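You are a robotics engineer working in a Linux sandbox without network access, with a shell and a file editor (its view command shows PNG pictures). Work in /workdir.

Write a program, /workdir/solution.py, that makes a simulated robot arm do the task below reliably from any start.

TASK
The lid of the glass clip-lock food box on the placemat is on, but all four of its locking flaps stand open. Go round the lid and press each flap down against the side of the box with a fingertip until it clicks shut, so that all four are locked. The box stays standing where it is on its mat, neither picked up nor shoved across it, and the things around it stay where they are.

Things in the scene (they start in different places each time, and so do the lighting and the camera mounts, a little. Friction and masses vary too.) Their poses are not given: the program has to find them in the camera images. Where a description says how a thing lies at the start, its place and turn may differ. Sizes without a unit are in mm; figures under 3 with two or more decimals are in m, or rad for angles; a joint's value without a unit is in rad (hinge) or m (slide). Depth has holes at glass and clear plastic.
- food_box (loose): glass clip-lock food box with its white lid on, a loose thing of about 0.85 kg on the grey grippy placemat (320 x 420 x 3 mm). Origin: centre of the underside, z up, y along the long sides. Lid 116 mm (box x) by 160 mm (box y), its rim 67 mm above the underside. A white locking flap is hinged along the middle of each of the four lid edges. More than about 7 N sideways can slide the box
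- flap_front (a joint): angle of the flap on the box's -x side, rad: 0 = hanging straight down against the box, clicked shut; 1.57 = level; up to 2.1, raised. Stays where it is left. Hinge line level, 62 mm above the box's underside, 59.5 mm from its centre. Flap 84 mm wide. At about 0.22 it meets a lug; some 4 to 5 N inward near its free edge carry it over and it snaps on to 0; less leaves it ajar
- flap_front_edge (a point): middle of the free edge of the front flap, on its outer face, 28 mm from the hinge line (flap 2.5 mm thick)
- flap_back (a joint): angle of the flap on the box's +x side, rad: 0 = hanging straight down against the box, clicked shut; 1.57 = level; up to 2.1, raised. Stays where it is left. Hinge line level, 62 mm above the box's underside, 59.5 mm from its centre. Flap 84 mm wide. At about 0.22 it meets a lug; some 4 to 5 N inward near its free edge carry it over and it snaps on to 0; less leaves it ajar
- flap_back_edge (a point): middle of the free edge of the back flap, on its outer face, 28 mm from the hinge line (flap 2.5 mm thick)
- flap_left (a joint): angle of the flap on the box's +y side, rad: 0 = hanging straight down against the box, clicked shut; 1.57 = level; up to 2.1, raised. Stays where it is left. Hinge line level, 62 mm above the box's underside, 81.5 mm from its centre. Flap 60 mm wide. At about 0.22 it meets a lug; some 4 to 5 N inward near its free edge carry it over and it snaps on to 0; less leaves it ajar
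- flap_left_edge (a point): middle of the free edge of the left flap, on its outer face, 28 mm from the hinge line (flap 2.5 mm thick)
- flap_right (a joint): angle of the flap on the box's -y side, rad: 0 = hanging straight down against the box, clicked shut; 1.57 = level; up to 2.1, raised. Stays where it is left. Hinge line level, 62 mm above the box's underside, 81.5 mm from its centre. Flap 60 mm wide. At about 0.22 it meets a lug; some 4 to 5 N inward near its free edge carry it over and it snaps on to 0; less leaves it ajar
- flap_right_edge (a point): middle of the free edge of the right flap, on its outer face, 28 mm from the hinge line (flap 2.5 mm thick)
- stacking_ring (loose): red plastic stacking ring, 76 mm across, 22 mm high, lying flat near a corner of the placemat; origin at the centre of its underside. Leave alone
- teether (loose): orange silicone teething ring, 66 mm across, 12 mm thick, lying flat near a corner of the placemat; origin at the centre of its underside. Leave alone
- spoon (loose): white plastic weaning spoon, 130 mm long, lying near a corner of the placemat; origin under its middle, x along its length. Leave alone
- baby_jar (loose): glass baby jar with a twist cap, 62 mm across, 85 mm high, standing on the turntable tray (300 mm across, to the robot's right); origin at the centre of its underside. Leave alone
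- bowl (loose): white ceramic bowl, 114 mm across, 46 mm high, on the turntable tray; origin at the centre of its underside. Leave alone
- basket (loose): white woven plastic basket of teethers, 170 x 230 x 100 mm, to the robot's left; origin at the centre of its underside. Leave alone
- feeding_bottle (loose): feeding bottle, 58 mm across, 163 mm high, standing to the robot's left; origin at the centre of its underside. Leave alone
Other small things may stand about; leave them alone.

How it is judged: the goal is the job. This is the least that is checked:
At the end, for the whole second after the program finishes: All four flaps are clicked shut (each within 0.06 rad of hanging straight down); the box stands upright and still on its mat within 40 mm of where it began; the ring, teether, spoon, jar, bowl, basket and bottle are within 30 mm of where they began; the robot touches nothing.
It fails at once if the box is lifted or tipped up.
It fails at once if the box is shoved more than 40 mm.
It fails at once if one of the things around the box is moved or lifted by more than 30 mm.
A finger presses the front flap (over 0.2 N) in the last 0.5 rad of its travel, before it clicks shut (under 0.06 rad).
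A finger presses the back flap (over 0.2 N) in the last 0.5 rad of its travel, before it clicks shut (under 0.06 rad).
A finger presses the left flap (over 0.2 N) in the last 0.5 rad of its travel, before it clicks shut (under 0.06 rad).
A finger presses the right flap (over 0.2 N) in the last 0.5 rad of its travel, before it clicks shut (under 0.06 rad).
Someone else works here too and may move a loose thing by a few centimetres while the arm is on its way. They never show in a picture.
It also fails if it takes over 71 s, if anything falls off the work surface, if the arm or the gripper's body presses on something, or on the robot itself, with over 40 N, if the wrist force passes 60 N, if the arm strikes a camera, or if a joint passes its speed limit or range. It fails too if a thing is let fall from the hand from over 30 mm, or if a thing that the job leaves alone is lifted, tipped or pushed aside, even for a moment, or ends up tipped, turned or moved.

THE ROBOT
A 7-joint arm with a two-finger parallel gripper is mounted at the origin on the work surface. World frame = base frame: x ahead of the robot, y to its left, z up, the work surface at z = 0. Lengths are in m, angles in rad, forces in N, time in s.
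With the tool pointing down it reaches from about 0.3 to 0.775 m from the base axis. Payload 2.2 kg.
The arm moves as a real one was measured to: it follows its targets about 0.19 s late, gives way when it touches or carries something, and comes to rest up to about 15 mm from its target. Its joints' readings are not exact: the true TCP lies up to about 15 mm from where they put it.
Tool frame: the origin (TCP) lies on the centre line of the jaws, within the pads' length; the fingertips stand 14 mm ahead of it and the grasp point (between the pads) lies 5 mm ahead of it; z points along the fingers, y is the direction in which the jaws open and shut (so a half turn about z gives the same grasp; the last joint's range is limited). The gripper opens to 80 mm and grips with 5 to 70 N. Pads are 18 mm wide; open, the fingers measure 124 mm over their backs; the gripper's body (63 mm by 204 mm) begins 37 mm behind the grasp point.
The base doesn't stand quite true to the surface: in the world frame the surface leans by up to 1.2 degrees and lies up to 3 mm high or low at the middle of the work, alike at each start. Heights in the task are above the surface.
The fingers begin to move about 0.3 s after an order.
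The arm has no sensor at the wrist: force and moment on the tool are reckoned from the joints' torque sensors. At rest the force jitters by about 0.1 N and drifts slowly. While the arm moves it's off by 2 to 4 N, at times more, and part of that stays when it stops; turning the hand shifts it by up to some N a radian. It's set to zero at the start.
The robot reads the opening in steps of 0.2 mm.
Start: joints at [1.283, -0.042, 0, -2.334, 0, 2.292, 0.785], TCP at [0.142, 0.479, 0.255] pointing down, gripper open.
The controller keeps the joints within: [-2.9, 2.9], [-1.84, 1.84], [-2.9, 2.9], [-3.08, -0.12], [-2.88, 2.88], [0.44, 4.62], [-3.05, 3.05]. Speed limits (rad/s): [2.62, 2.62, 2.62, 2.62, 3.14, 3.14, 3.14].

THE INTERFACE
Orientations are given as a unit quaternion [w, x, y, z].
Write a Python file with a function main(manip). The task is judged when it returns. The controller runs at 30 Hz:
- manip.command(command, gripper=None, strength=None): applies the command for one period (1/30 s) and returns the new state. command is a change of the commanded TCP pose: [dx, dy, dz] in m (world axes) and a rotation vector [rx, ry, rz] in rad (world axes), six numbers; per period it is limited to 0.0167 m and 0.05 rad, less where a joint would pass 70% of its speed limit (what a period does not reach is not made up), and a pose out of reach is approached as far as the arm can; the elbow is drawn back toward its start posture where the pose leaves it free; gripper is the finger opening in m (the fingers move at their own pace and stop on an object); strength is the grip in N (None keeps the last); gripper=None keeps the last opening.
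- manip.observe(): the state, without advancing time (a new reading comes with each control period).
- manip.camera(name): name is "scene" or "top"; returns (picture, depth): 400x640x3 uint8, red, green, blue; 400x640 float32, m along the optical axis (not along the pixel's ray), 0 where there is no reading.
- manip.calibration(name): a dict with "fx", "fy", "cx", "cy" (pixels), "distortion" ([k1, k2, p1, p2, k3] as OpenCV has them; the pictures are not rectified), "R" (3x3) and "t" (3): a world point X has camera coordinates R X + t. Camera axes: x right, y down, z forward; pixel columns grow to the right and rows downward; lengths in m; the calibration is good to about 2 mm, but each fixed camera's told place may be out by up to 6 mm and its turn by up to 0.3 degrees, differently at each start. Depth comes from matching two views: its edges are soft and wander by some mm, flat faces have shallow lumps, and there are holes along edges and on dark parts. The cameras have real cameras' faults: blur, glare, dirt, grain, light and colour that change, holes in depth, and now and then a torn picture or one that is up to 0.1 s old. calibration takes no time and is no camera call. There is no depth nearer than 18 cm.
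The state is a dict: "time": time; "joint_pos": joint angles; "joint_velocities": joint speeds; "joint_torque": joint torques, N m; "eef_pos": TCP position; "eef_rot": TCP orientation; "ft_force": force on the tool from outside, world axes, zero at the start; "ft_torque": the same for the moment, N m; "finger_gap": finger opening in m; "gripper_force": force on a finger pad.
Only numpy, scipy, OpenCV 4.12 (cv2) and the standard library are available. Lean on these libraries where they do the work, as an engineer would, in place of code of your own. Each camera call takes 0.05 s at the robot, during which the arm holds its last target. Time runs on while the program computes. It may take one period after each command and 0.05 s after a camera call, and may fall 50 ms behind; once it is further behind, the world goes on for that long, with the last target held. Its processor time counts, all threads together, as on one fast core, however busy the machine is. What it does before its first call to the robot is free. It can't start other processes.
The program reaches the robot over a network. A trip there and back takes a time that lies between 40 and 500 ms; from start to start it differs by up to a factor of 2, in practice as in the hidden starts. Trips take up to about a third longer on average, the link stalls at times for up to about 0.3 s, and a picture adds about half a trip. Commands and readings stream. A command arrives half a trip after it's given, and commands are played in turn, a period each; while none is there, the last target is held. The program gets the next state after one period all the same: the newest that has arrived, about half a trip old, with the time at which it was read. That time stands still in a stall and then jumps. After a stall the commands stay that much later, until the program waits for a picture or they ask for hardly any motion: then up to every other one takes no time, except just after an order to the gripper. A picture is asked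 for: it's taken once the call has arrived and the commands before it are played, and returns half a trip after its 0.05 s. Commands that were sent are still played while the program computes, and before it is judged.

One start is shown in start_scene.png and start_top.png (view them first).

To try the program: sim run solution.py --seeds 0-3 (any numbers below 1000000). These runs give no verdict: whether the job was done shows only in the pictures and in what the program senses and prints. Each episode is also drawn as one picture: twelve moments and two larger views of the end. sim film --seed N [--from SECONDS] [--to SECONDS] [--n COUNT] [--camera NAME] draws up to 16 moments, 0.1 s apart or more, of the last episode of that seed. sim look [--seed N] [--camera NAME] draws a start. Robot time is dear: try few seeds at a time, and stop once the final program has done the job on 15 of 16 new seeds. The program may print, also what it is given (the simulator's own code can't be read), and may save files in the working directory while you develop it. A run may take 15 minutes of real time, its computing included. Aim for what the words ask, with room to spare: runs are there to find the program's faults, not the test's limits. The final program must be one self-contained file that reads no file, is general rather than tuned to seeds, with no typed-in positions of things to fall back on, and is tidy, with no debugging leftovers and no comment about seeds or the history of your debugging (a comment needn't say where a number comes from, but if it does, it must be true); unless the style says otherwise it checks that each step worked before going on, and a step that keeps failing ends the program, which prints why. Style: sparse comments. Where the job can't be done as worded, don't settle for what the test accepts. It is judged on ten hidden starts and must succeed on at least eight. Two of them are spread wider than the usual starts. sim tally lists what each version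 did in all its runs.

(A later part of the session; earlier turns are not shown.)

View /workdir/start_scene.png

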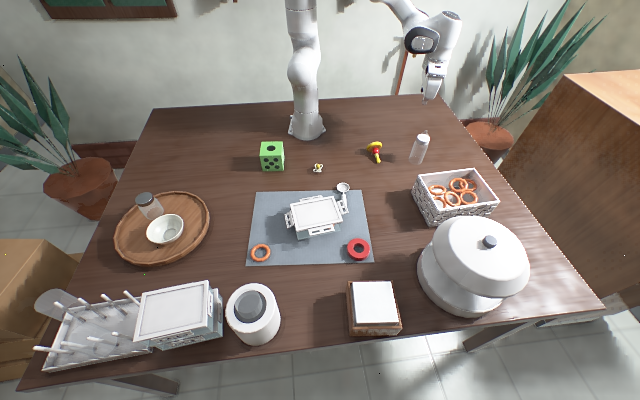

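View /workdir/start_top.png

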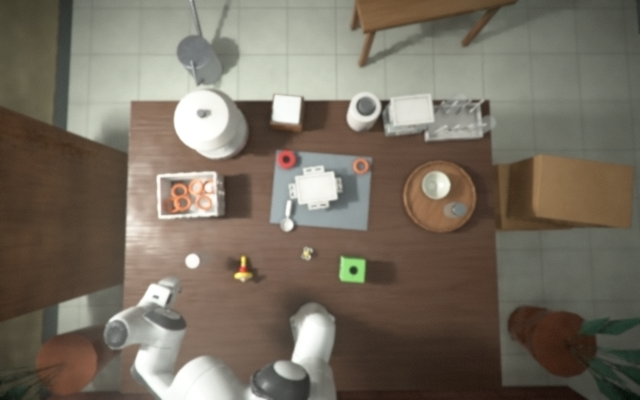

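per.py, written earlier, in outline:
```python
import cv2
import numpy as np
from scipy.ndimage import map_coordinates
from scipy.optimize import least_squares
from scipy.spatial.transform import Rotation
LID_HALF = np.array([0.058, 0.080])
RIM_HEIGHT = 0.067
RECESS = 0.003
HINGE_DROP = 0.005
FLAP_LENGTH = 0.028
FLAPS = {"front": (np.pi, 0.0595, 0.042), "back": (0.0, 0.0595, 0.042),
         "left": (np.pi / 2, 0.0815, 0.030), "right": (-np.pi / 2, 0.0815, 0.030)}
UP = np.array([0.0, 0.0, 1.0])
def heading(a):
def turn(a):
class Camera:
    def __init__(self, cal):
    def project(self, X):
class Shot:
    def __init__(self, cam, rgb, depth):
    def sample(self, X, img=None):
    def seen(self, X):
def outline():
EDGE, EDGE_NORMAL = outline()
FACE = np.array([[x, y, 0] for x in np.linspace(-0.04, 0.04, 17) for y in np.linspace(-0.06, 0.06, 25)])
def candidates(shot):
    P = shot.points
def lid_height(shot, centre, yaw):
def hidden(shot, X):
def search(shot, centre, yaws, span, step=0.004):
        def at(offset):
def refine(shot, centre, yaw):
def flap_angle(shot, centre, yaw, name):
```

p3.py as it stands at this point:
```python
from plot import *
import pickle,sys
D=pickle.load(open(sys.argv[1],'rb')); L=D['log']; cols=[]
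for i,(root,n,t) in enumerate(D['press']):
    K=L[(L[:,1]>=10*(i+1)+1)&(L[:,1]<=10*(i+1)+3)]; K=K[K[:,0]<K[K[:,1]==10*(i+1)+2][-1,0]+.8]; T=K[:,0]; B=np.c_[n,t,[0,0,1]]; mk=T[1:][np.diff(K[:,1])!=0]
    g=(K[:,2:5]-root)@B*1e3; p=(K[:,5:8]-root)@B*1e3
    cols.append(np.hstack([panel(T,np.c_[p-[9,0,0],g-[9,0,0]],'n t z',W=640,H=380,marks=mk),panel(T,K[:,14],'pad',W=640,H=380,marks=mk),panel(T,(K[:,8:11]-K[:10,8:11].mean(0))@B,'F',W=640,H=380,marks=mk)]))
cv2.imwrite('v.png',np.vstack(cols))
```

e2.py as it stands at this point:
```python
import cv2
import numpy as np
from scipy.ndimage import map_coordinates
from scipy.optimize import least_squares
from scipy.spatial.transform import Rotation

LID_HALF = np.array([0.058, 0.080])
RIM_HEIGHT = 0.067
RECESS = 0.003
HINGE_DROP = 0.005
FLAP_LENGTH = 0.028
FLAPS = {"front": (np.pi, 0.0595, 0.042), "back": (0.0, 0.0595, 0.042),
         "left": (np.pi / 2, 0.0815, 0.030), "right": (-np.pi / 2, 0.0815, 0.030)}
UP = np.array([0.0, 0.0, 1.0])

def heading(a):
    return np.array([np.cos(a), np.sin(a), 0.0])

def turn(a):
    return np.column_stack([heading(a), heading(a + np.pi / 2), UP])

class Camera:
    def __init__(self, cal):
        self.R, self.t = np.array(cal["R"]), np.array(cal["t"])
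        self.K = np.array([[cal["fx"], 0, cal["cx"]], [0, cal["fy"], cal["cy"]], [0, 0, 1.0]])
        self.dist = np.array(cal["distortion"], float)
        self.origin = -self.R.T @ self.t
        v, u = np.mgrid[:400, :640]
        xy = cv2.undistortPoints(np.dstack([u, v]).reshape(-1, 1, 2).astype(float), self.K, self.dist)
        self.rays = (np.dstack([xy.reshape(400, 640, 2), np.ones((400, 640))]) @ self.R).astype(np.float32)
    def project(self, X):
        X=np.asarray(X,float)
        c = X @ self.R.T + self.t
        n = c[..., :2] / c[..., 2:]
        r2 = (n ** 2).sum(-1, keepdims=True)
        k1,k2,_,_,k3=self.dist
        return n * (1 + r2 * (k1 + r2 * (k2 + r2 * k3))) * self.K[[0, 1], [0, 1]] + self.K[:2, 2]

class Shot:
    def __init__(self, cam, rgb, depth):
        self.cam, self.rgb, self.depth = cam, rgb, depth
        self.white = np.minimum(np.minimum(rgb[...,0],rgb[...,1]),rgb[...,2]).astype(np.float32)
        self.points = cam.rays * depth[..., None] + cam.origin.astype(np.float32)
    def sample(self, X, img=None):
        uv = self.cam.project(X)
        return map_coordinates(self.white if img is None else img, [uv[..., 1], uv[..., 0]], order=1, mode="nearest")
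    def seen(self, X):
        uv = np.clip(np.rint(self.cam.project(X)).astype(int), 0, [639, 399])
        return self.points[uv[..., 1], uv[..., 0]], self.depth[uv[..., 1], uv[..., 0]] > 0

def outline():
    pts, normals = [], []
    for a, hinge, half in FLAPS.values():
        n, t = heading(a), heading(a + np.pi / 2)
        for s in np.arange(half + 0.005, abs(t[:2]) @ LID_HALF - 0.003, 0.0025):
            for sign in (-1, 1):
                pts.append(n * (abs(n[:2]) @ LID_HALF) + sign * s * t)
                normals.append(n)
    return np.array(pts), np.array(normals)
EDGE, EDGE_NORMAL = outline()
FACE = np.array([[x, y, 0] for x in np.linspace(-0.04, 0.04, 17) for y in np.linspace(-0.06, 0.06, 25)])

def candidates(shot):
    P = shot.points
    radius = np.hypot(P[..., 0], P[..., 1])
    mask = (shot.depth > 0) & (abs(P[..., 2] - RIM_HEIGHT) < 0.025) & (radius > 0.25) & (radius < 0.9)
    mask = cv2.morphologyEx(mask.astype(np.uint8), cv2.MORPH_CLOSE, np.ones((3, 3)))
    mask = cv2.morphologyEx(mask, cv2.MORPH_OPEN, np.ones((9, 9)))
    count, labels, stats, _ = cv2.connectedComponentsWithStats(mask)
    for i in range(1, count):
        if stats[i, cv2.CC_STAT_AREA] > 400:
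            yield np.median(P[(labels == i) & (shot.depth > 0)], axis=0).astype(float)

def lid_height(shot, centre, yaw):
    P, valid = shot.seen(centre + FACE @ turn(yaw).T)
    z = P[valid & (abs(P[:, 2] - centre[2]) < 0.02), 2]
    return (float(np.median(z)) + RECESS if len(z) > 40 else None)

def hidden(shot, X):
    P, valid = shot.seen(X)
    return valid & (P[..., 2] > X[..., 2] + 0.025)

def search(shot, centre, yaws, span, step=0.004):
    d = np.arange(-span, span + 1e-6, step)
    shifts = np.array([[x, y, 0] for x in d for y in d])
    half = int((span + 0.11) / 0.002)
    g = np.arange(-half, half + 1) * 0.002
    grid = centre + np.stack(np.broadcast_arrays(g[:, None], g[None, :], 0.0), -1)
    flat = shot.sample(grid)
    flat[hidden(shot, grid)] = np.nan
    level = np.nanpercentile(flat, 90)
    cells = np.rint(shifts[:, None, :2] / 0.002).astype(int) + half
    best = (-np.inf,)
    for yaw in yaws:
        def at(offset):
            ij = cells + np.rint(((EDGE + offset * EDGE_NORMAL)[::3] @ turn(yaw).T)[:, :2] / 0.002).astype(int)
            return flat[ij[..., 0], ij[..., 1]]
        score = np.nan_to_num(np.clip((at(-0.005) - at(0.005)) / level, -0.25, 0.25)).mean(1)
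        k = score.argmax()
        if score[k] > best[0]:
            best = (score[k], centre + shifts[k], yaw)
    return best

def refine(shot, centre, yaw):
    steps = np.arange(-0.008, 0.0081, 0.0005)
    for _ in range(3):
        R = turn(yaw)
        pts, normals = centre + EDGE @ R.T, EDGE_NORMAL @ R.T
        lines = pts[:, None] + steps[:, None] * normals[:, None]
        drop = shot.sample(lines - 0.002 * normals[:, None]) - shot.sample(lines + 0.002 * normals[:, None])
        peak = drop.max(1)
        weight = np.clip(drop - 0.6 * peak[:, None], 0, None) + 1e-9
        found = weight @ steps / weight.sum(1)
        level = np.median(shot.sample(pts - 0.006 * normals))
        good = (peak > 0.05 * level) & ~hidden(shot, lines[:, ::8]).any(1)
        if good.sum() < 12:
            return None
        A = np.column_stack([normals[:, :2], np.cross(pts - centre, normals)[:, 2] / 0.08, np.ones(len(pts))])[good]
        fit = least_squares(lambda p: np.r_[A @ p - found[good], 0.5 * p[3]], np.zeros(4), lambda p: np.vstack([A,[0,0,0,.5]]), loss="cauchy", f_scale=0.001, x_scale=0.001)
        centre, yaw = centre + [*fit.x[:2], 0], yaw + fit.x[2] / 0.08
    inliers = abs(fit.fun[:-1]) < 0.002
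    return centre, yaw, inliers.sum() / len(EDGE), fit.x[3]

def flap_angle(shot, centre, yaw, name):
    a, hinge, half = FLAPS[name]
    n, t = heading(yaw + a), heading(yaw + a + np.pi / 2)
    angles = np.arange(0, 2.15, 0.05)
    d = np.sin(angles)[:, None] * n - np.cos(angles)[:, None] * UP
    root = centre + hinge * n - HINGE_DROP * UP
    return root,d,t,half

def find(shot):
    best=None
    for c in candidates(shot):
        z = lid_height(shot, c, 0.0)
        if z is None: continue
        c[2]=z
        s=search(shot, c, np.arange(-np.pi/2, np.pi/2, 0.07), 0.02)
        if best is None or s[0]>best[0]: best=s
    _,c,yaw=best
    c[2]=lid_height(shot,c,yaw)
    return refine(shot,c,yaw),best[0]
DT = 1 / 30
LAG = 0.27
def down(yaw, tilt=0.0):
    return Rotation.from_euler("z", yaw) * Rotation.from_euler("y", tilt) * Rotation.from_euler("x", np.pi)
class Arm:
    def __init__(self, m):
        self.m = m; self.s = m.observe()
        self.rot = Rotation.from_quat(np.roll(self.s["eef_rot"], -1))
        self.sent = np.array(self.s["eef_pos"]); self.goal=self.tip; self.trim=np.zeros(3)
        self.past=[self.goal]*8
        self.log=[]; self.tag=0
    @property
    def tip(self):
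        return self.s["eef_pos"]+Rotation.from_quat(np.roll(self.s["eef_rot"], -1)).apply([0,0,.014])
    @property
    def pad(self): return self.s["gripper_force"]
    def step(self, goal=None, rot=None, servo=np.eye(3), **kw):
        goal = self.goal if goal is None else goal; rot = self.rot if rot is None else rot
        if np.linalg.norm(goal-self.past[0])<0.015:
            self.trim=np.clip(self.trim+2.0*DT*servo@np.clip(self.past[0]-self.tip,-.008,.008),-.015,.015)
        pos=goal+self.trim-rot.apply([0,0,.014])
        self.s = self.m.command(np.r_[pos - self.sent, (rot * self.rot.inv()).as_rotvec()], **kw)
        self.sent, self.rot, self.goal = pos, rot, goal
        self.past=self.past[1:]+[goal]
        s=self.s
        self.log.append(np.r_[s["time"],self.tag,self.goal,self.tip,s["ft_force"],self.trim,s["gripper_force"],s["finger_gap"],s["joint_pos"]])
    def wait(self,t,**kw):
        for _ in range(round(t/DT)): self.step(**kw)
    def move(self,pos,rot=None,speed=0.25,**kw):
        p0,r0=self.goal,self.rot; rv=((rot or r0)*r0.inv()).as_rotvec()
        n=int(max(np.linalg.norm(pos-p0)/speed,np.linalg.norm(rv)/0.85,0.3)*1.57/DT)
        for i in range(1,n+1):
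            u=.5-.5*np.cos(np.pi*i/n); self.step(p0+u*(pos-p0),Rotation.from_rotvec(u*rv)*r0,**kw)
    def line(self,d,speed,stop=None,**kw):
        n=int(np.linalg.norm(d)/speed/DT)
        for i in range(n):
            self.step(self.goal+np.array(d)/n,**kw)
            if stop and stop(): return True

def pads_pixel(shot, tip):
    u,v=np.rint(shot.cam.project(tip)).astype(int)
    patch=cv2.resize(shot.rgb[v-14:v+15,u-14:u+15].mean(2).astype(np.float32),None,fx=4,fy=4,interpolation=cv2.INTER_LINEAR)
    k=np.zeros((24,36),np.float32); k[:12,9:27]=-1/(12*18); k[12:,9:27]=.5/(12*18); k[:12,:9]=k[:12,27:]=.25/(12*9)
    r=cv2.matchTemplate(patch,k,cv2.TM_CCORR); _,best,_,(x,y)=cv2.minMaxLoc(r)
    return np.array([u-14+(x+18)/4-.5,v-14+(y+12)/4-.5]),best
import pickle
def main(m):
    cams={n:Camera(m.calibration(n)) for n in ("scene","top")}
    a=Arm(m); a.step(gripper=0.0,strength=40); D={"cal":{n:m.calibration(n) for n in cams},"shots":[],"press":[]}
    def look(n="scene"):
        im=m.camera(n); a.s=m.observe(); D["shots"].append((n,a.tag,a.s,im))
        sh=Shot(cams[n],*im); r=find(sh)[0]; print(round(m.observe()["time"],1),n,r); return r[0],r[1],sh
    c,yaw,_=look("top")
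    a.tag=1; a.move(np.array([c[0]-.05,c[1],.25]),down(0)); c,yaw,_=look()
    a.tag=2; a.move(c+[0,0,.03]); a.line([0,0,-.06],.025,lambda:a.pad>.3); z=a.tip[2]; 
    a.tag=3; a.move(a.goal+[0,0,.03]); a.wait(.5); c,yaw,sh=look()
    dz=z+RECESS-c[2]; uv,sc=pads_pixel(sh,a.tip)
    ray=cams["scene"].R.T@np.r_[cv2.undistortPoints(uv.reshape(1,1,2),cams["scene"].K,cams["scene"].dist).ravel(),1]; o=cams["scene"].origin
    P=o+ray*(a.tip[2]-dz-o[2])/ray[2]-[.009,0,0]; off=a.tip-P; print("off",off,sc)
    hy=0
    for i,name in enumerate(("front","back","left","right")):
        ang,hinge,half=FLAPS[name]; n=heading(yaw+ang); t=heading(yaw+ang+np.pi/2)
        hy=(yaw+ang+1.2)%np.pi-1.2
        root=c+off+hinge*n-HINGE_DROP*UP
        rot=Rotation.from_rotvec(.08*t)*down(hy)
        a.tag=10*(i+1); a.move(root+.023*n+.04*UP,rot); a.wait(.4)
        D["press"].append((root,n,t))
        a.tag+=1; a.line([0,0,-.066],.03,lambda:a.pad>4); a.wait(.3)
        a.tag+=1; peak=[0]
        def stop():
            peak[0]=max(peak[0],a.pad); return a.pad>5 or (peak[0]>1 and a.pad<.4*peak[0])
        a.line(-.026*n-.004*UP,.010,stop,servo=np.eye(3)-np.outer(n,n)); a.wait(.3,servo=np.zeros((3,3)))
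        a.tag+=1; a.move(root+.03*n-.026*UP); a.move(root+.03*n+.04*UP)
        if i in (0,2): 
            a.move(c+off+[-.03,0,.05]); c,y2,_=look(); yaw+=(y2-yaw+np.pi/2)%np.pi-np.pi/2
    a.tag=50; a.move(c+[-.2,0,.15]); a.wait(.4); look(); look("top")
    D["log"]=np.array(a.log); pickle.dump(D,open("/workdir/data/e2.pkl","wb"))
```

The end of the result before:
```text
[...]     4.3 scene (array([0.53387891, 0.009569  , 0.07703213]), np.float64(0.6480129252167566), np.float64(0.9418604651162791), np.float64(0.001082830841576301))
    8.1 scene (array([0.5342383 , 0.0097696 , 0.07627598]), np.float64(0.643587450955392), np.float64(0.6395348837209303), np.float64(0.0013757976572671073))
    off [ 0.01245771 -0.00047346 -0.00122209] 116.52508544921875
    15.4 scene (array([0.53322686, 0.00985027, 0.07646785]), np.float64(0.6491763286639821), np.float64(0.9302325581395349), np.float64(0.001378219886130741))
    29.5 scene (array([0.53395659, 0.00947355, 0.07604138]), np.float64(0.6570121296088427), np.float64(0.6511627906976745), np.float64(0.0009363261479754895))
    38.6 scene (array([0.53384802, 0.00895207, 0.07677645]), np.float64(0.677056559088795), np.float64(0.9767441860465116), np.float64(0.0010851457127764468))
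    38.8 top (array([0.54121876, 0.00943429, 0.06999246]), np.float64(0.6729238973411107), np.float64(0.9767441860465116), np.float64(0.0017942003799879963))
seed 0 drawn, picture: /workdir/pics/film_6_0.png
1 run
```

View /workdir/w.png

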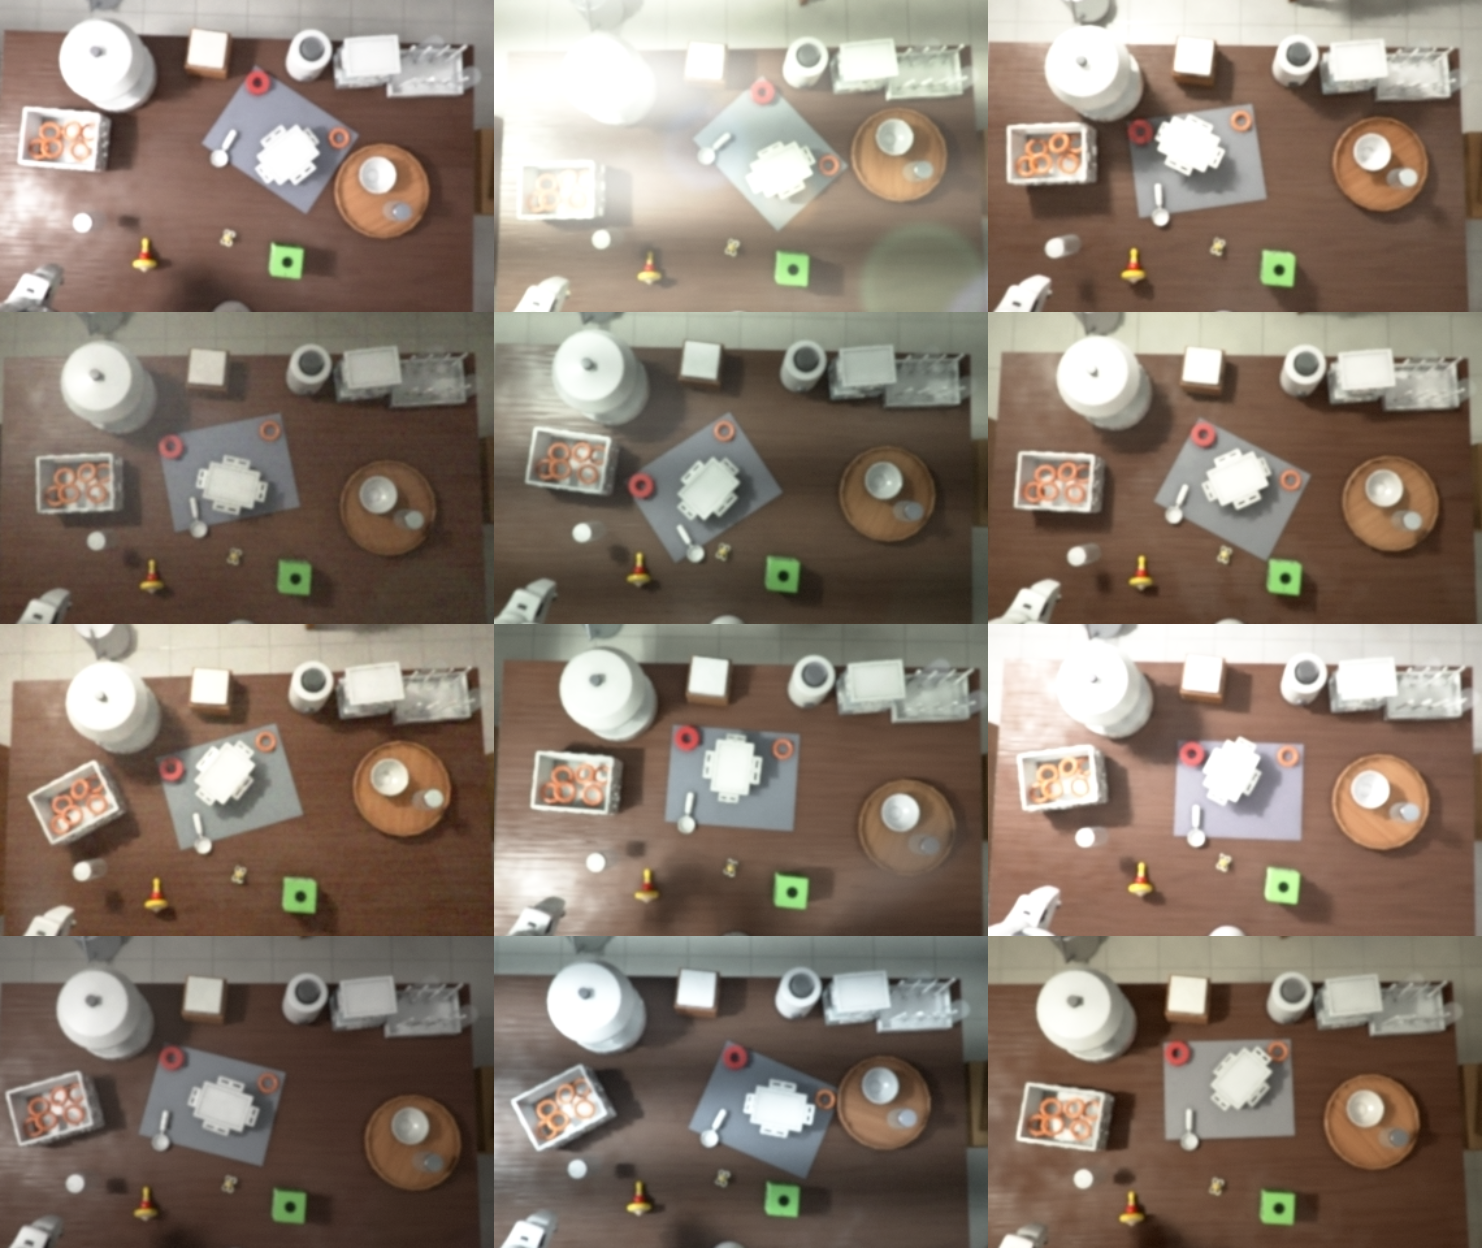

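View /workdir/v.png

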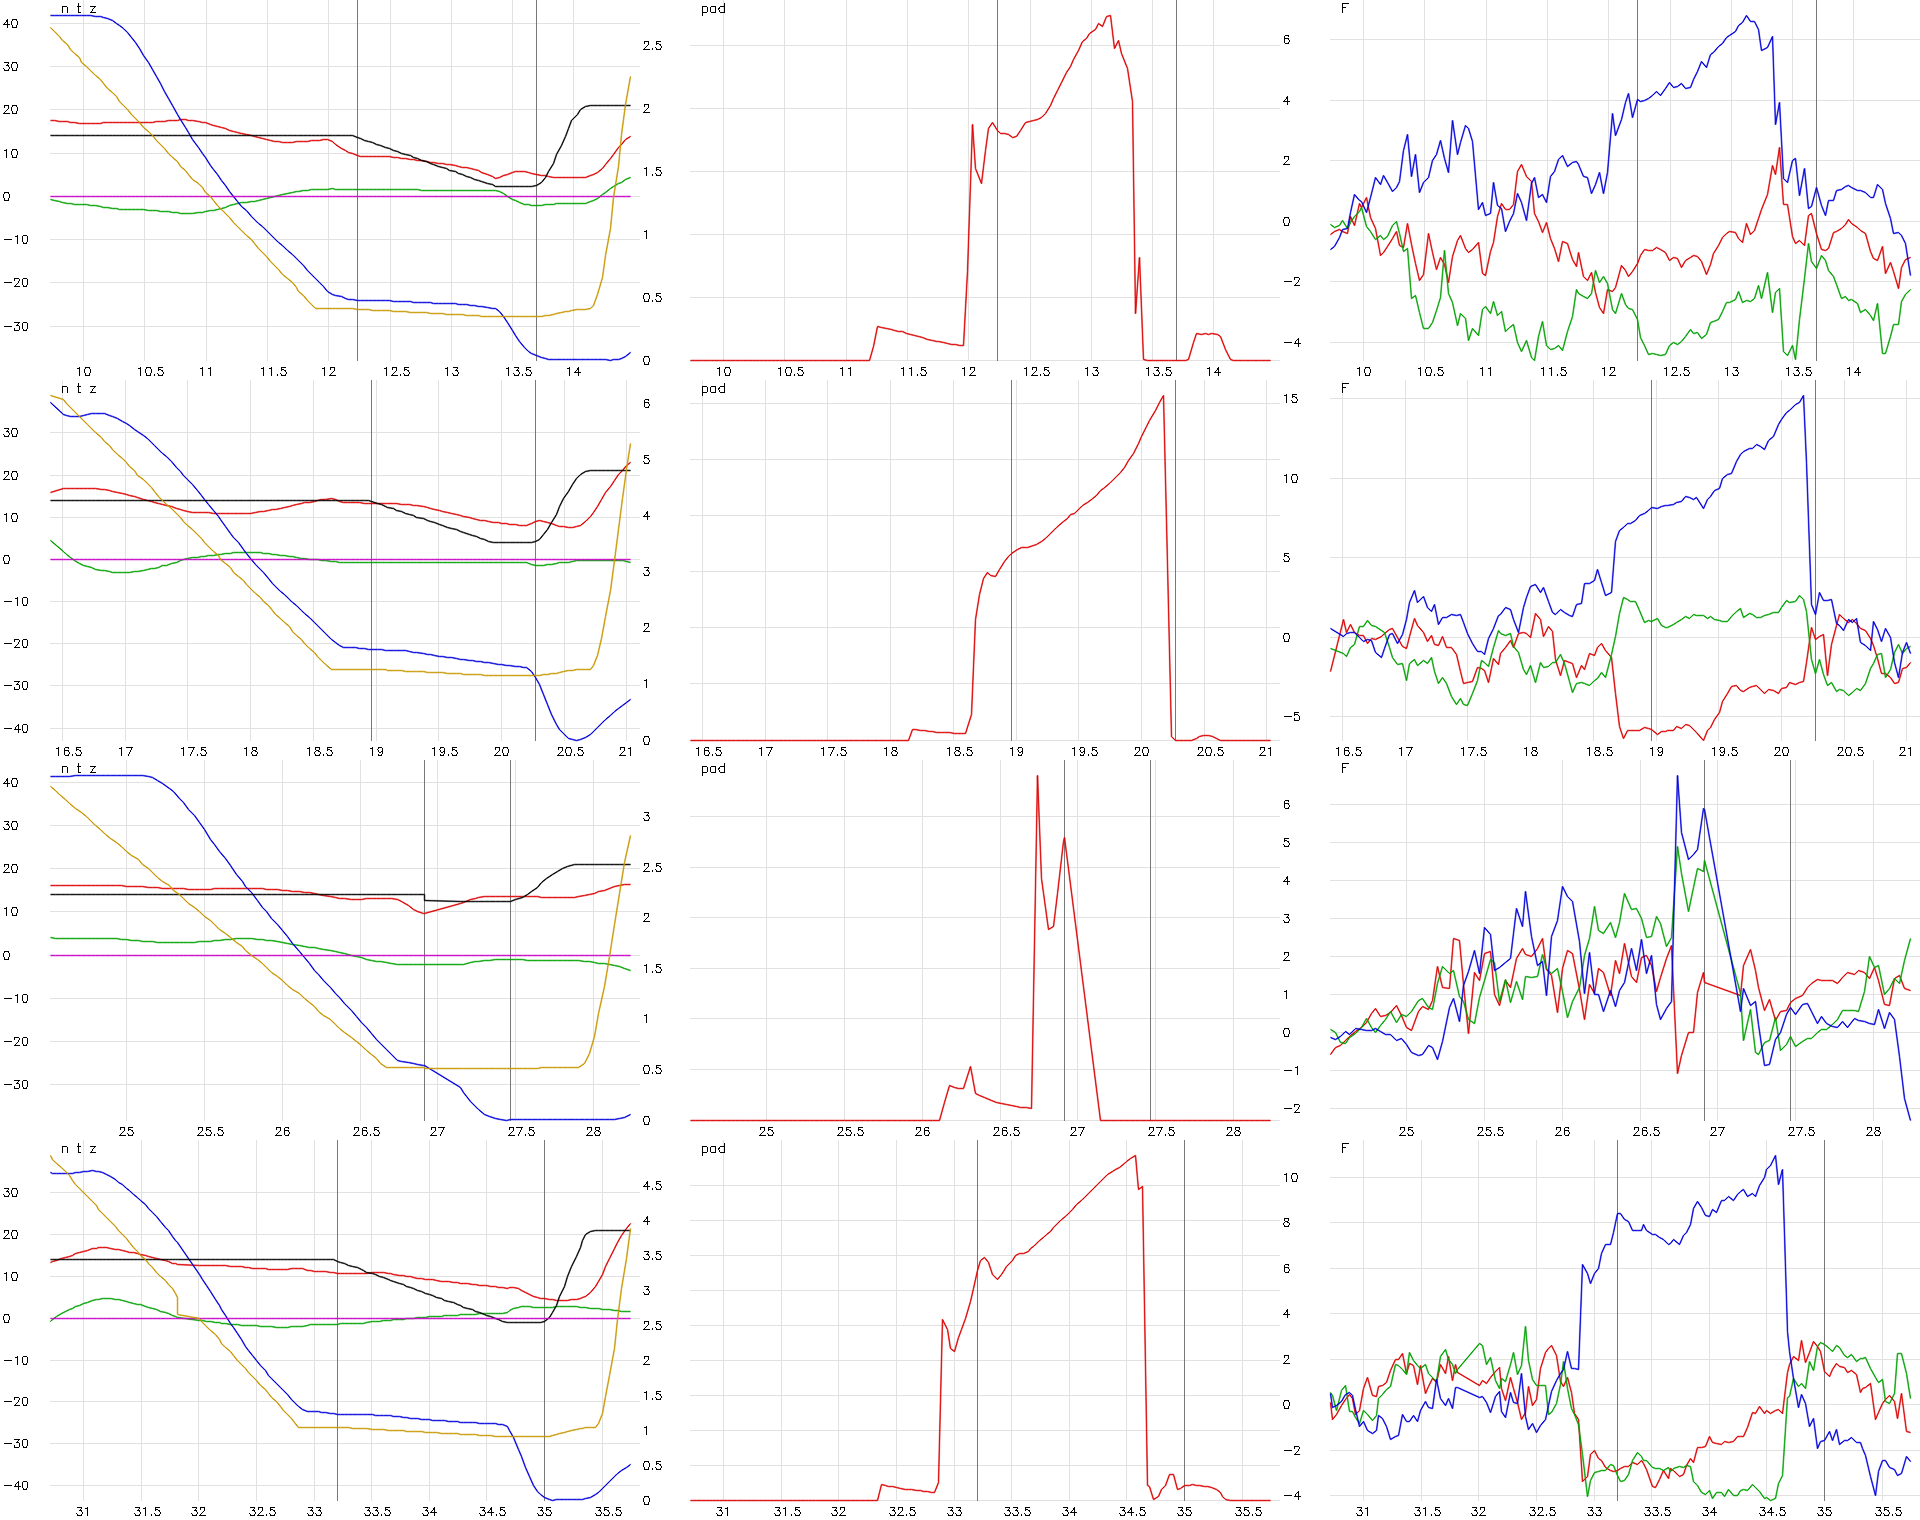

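```bash
cd /workdir; cat > p4.py <<'E'
from per import *
import pickle,sys
D=pickle.load(open(sys.argv[1],'rb')); ims=[]
for n,tag,s,(rgb,dp) in D['shots'][-4:]:
    cam=Camera(D['cal'][n]); p=cam.project(np.mean([r[0] for r in D['press']],0)); u,v=p.astype(int)
    ims.append(cv2.resize(rgb[v-35:v+35,u-40:u+40,::-1],None,fx=9,fy=9,interpolation=cv2.INTER_CUBIC))
cv2.imwrite('w.png',np.vstack([np.hstack(ims[:2]),np.hstack(ims[2:])]))
E
python3 p4.py data/e2.pkl
```

View /workdir/w.png

View /workdir/pics/film_6_0.png

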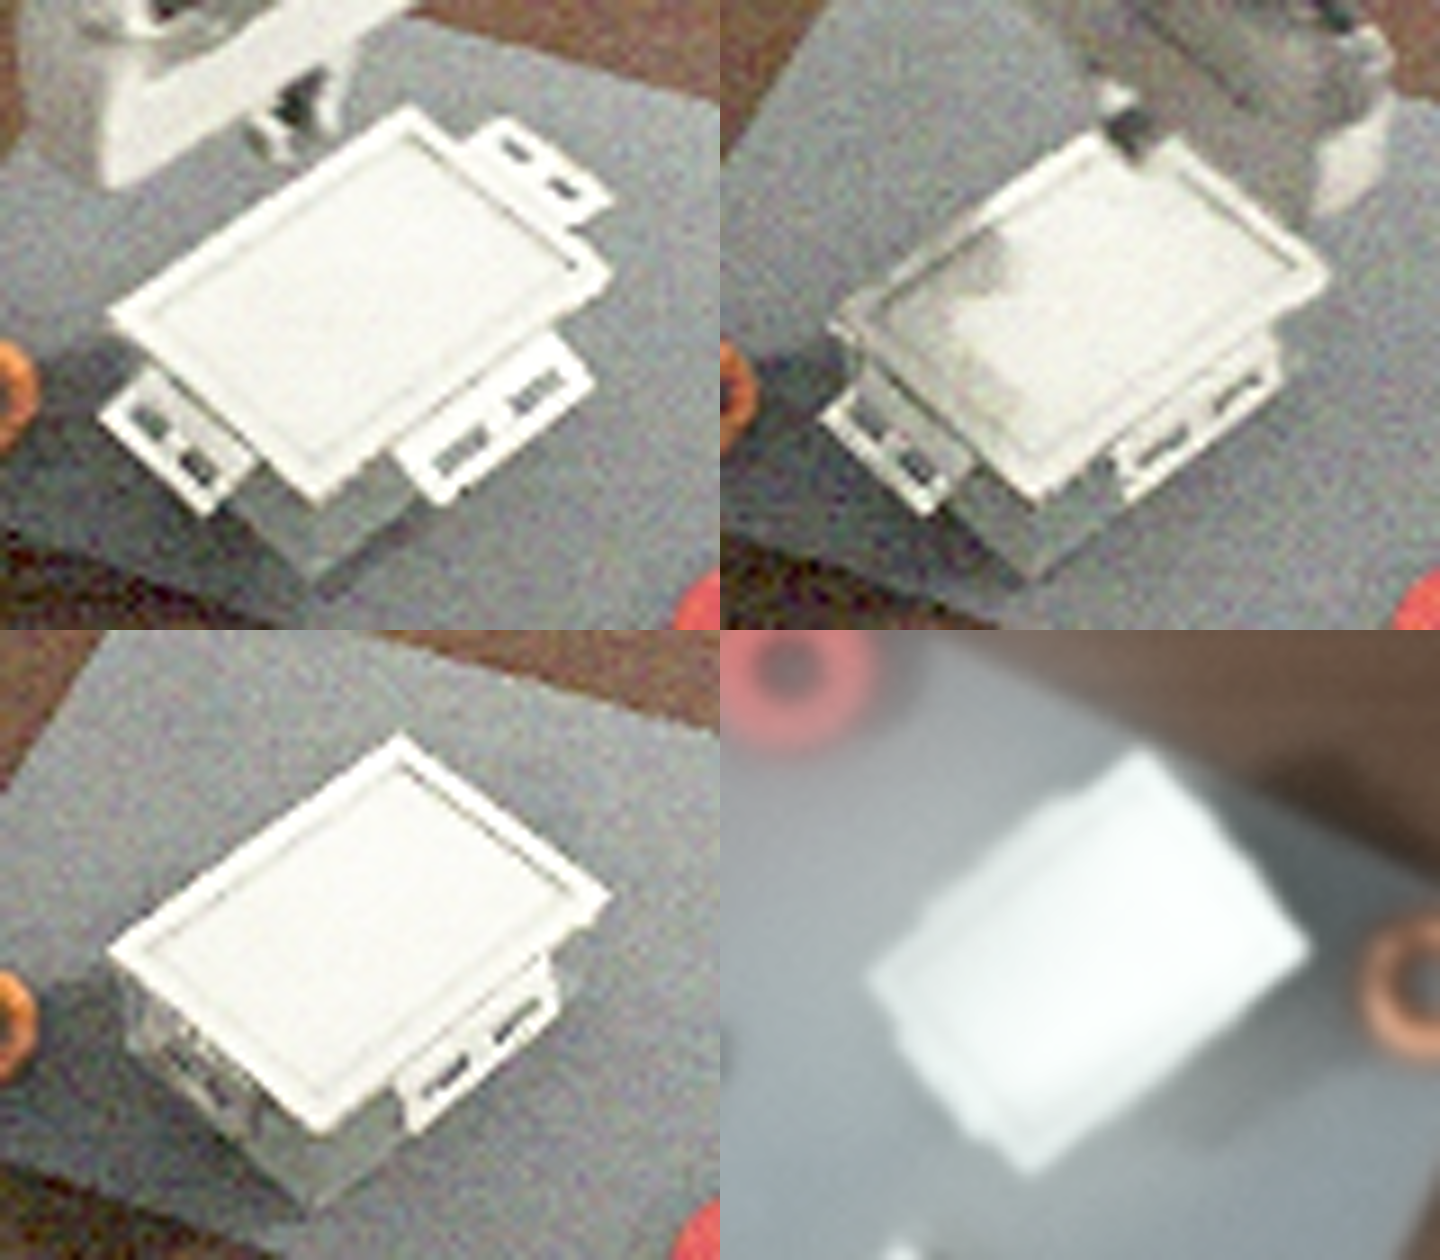

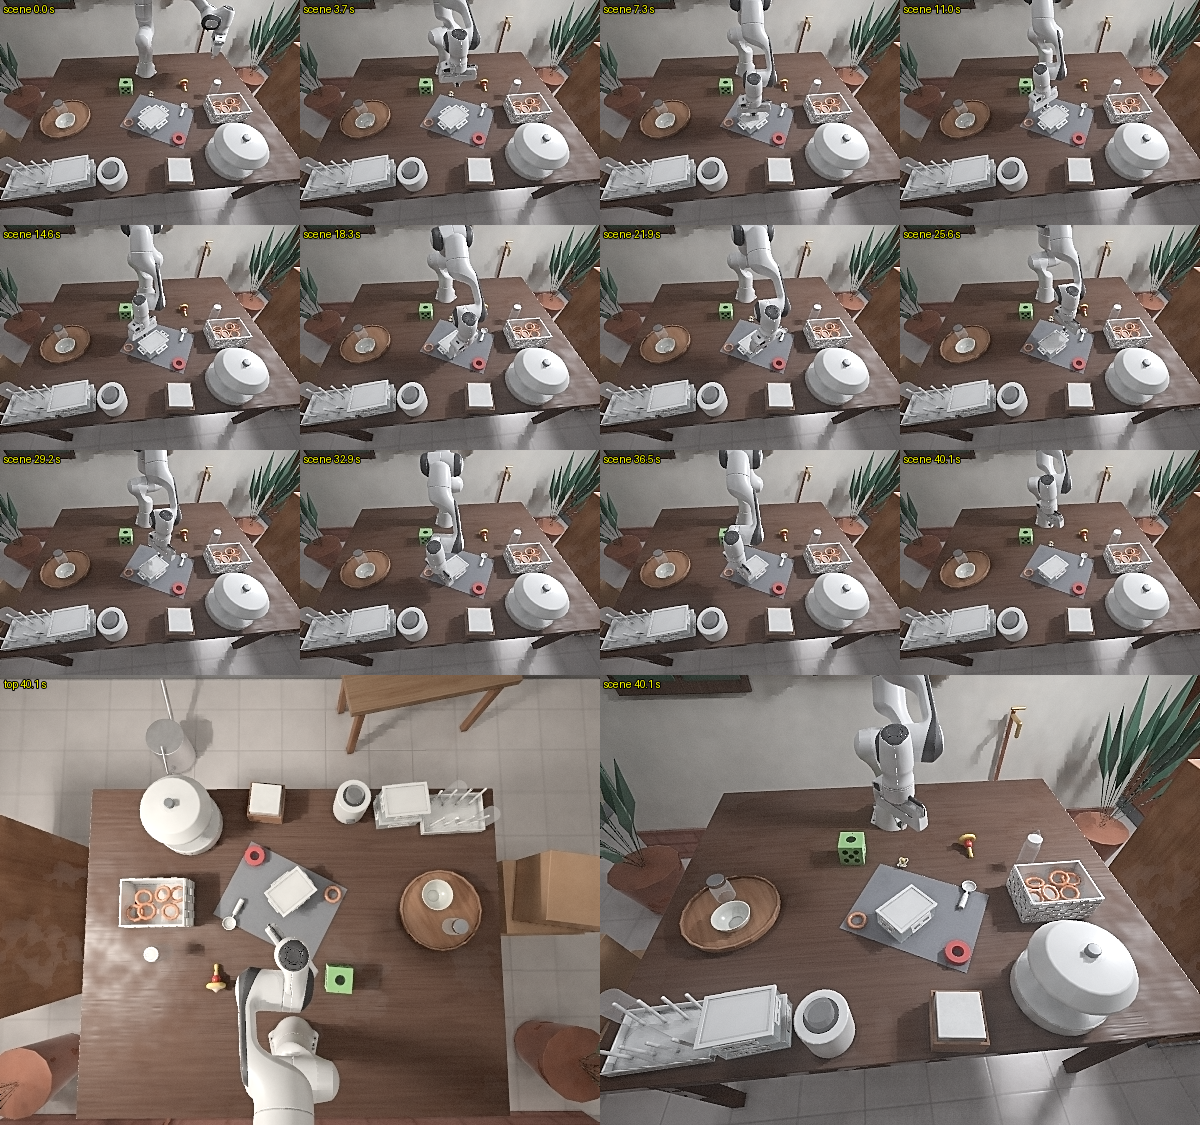

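```bash
cd /workdir; python3 - <<'E'
s=open('e2.py').read()
i=s.index('        a.tag=10*(i+1);'); j=s.index('        if i in (0,2)')
s=s[:i]+'''        at=lambda d,z: root+(d+.009)*n+z*UP
        a.tag=10*(i+1); a.move(at(.014,.035),rot); a.wait(.3)
        D["press"].append((root,n,t))
        a.tag+=1; a.line(at(.014,0)-a.goal,.035); a.line(at(.010,-.015)-a.goal,.025); a.wait(.4)
        a.move(at(.034,-.015),speed=.08); a.move(at(.034,-.028),speed=.06); a.line(at(.020,-.029)-a.goal,.025)
        a.tag+=1; peak=[0]
        def stop():
            peak[0]=max(peak[0],a.pad); return a.pad>4.5 or (peak[0]>1 and a.pad<.5*peak[0])
        for k in range(100):
            a.step(a.goal+(-n-.1*UP)*.010*DT,servo=(np.eye(3)-np.outer(n,n))*(peak[0]<.6))
            if stop(): break
        a.wait(.3,servo=np.zeros((3,3)))
        a.tag+=1; a.move(at(.025,-.03)); a.wait(.2); a.move(at(.025,.04))
'''+s[j:]
open('e3.py','w').write(s.replace('e2.pkl','e3.pkl'))
E
sim run e3.py --seeds 0; python3 p3.py data/e3.pkl; python3 p4.py data/e3.pkl
```

View /workdir/v.png

View /workdir/w.png

```text
seed 0: ran (53.35 s, 0.22 s of it while the program computed)
  peaks (forces smoothed over 0.04 s; joint_speed as a share of its limit): {'wrist_N': 11.49, 'joint_speed': 0.39}
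  printed:
    0.2 top (array([0.54070201, 0.01040177, 0.07062838]), np.float64(0.6449646286476212), np.float64(1.0), np.float64(0.001887865625515964))
    4.1 scene (array([0.53385074, 0.00966633, 0.07690299]), np.float64(0.6495720758060923), np.float64(0.9418604651162791), np.float64(0.0014761386370469903))
    7.9 scene (array([0.53401743, 0.00974276, 0.07624451]), np.float64(0.640833911935563), np.float64(0.6511627906976745), np.float64(0.0009739050979600304))
    off [ 0.0128904  -0.00041729 -0.00111413] 105.60089111328125
    18.3 scene (array([0.53689523, 0.01285171, 0.07602523]), np.float64(0.6477639497194169), np.float64(0.9767441860465116), np.float64(0.0014438176897810181))
    39.8 scene (array([0.53694436, 0.01231834, 0.07521046]), np.float64(0.6429709221705247), np.float64(0.7441860465116279), np.float64(0.001150803367851055))
    51.8 scene (array([0.53665139, 0.01315763, 0.07694361]), np.float64(0.6455255675601327), np.float64(1.0), np.float64(0.001493299423776968))
    52.0 top (array([0.5434253 , 0.01343179, 0.07192037]), np.float64(0.6420814800340023), np.float64(1.0), np.float64(0.0015762919562047812))
seed 0 drawn, picture: /workdir/pics/film_7_0.png
1 run
```

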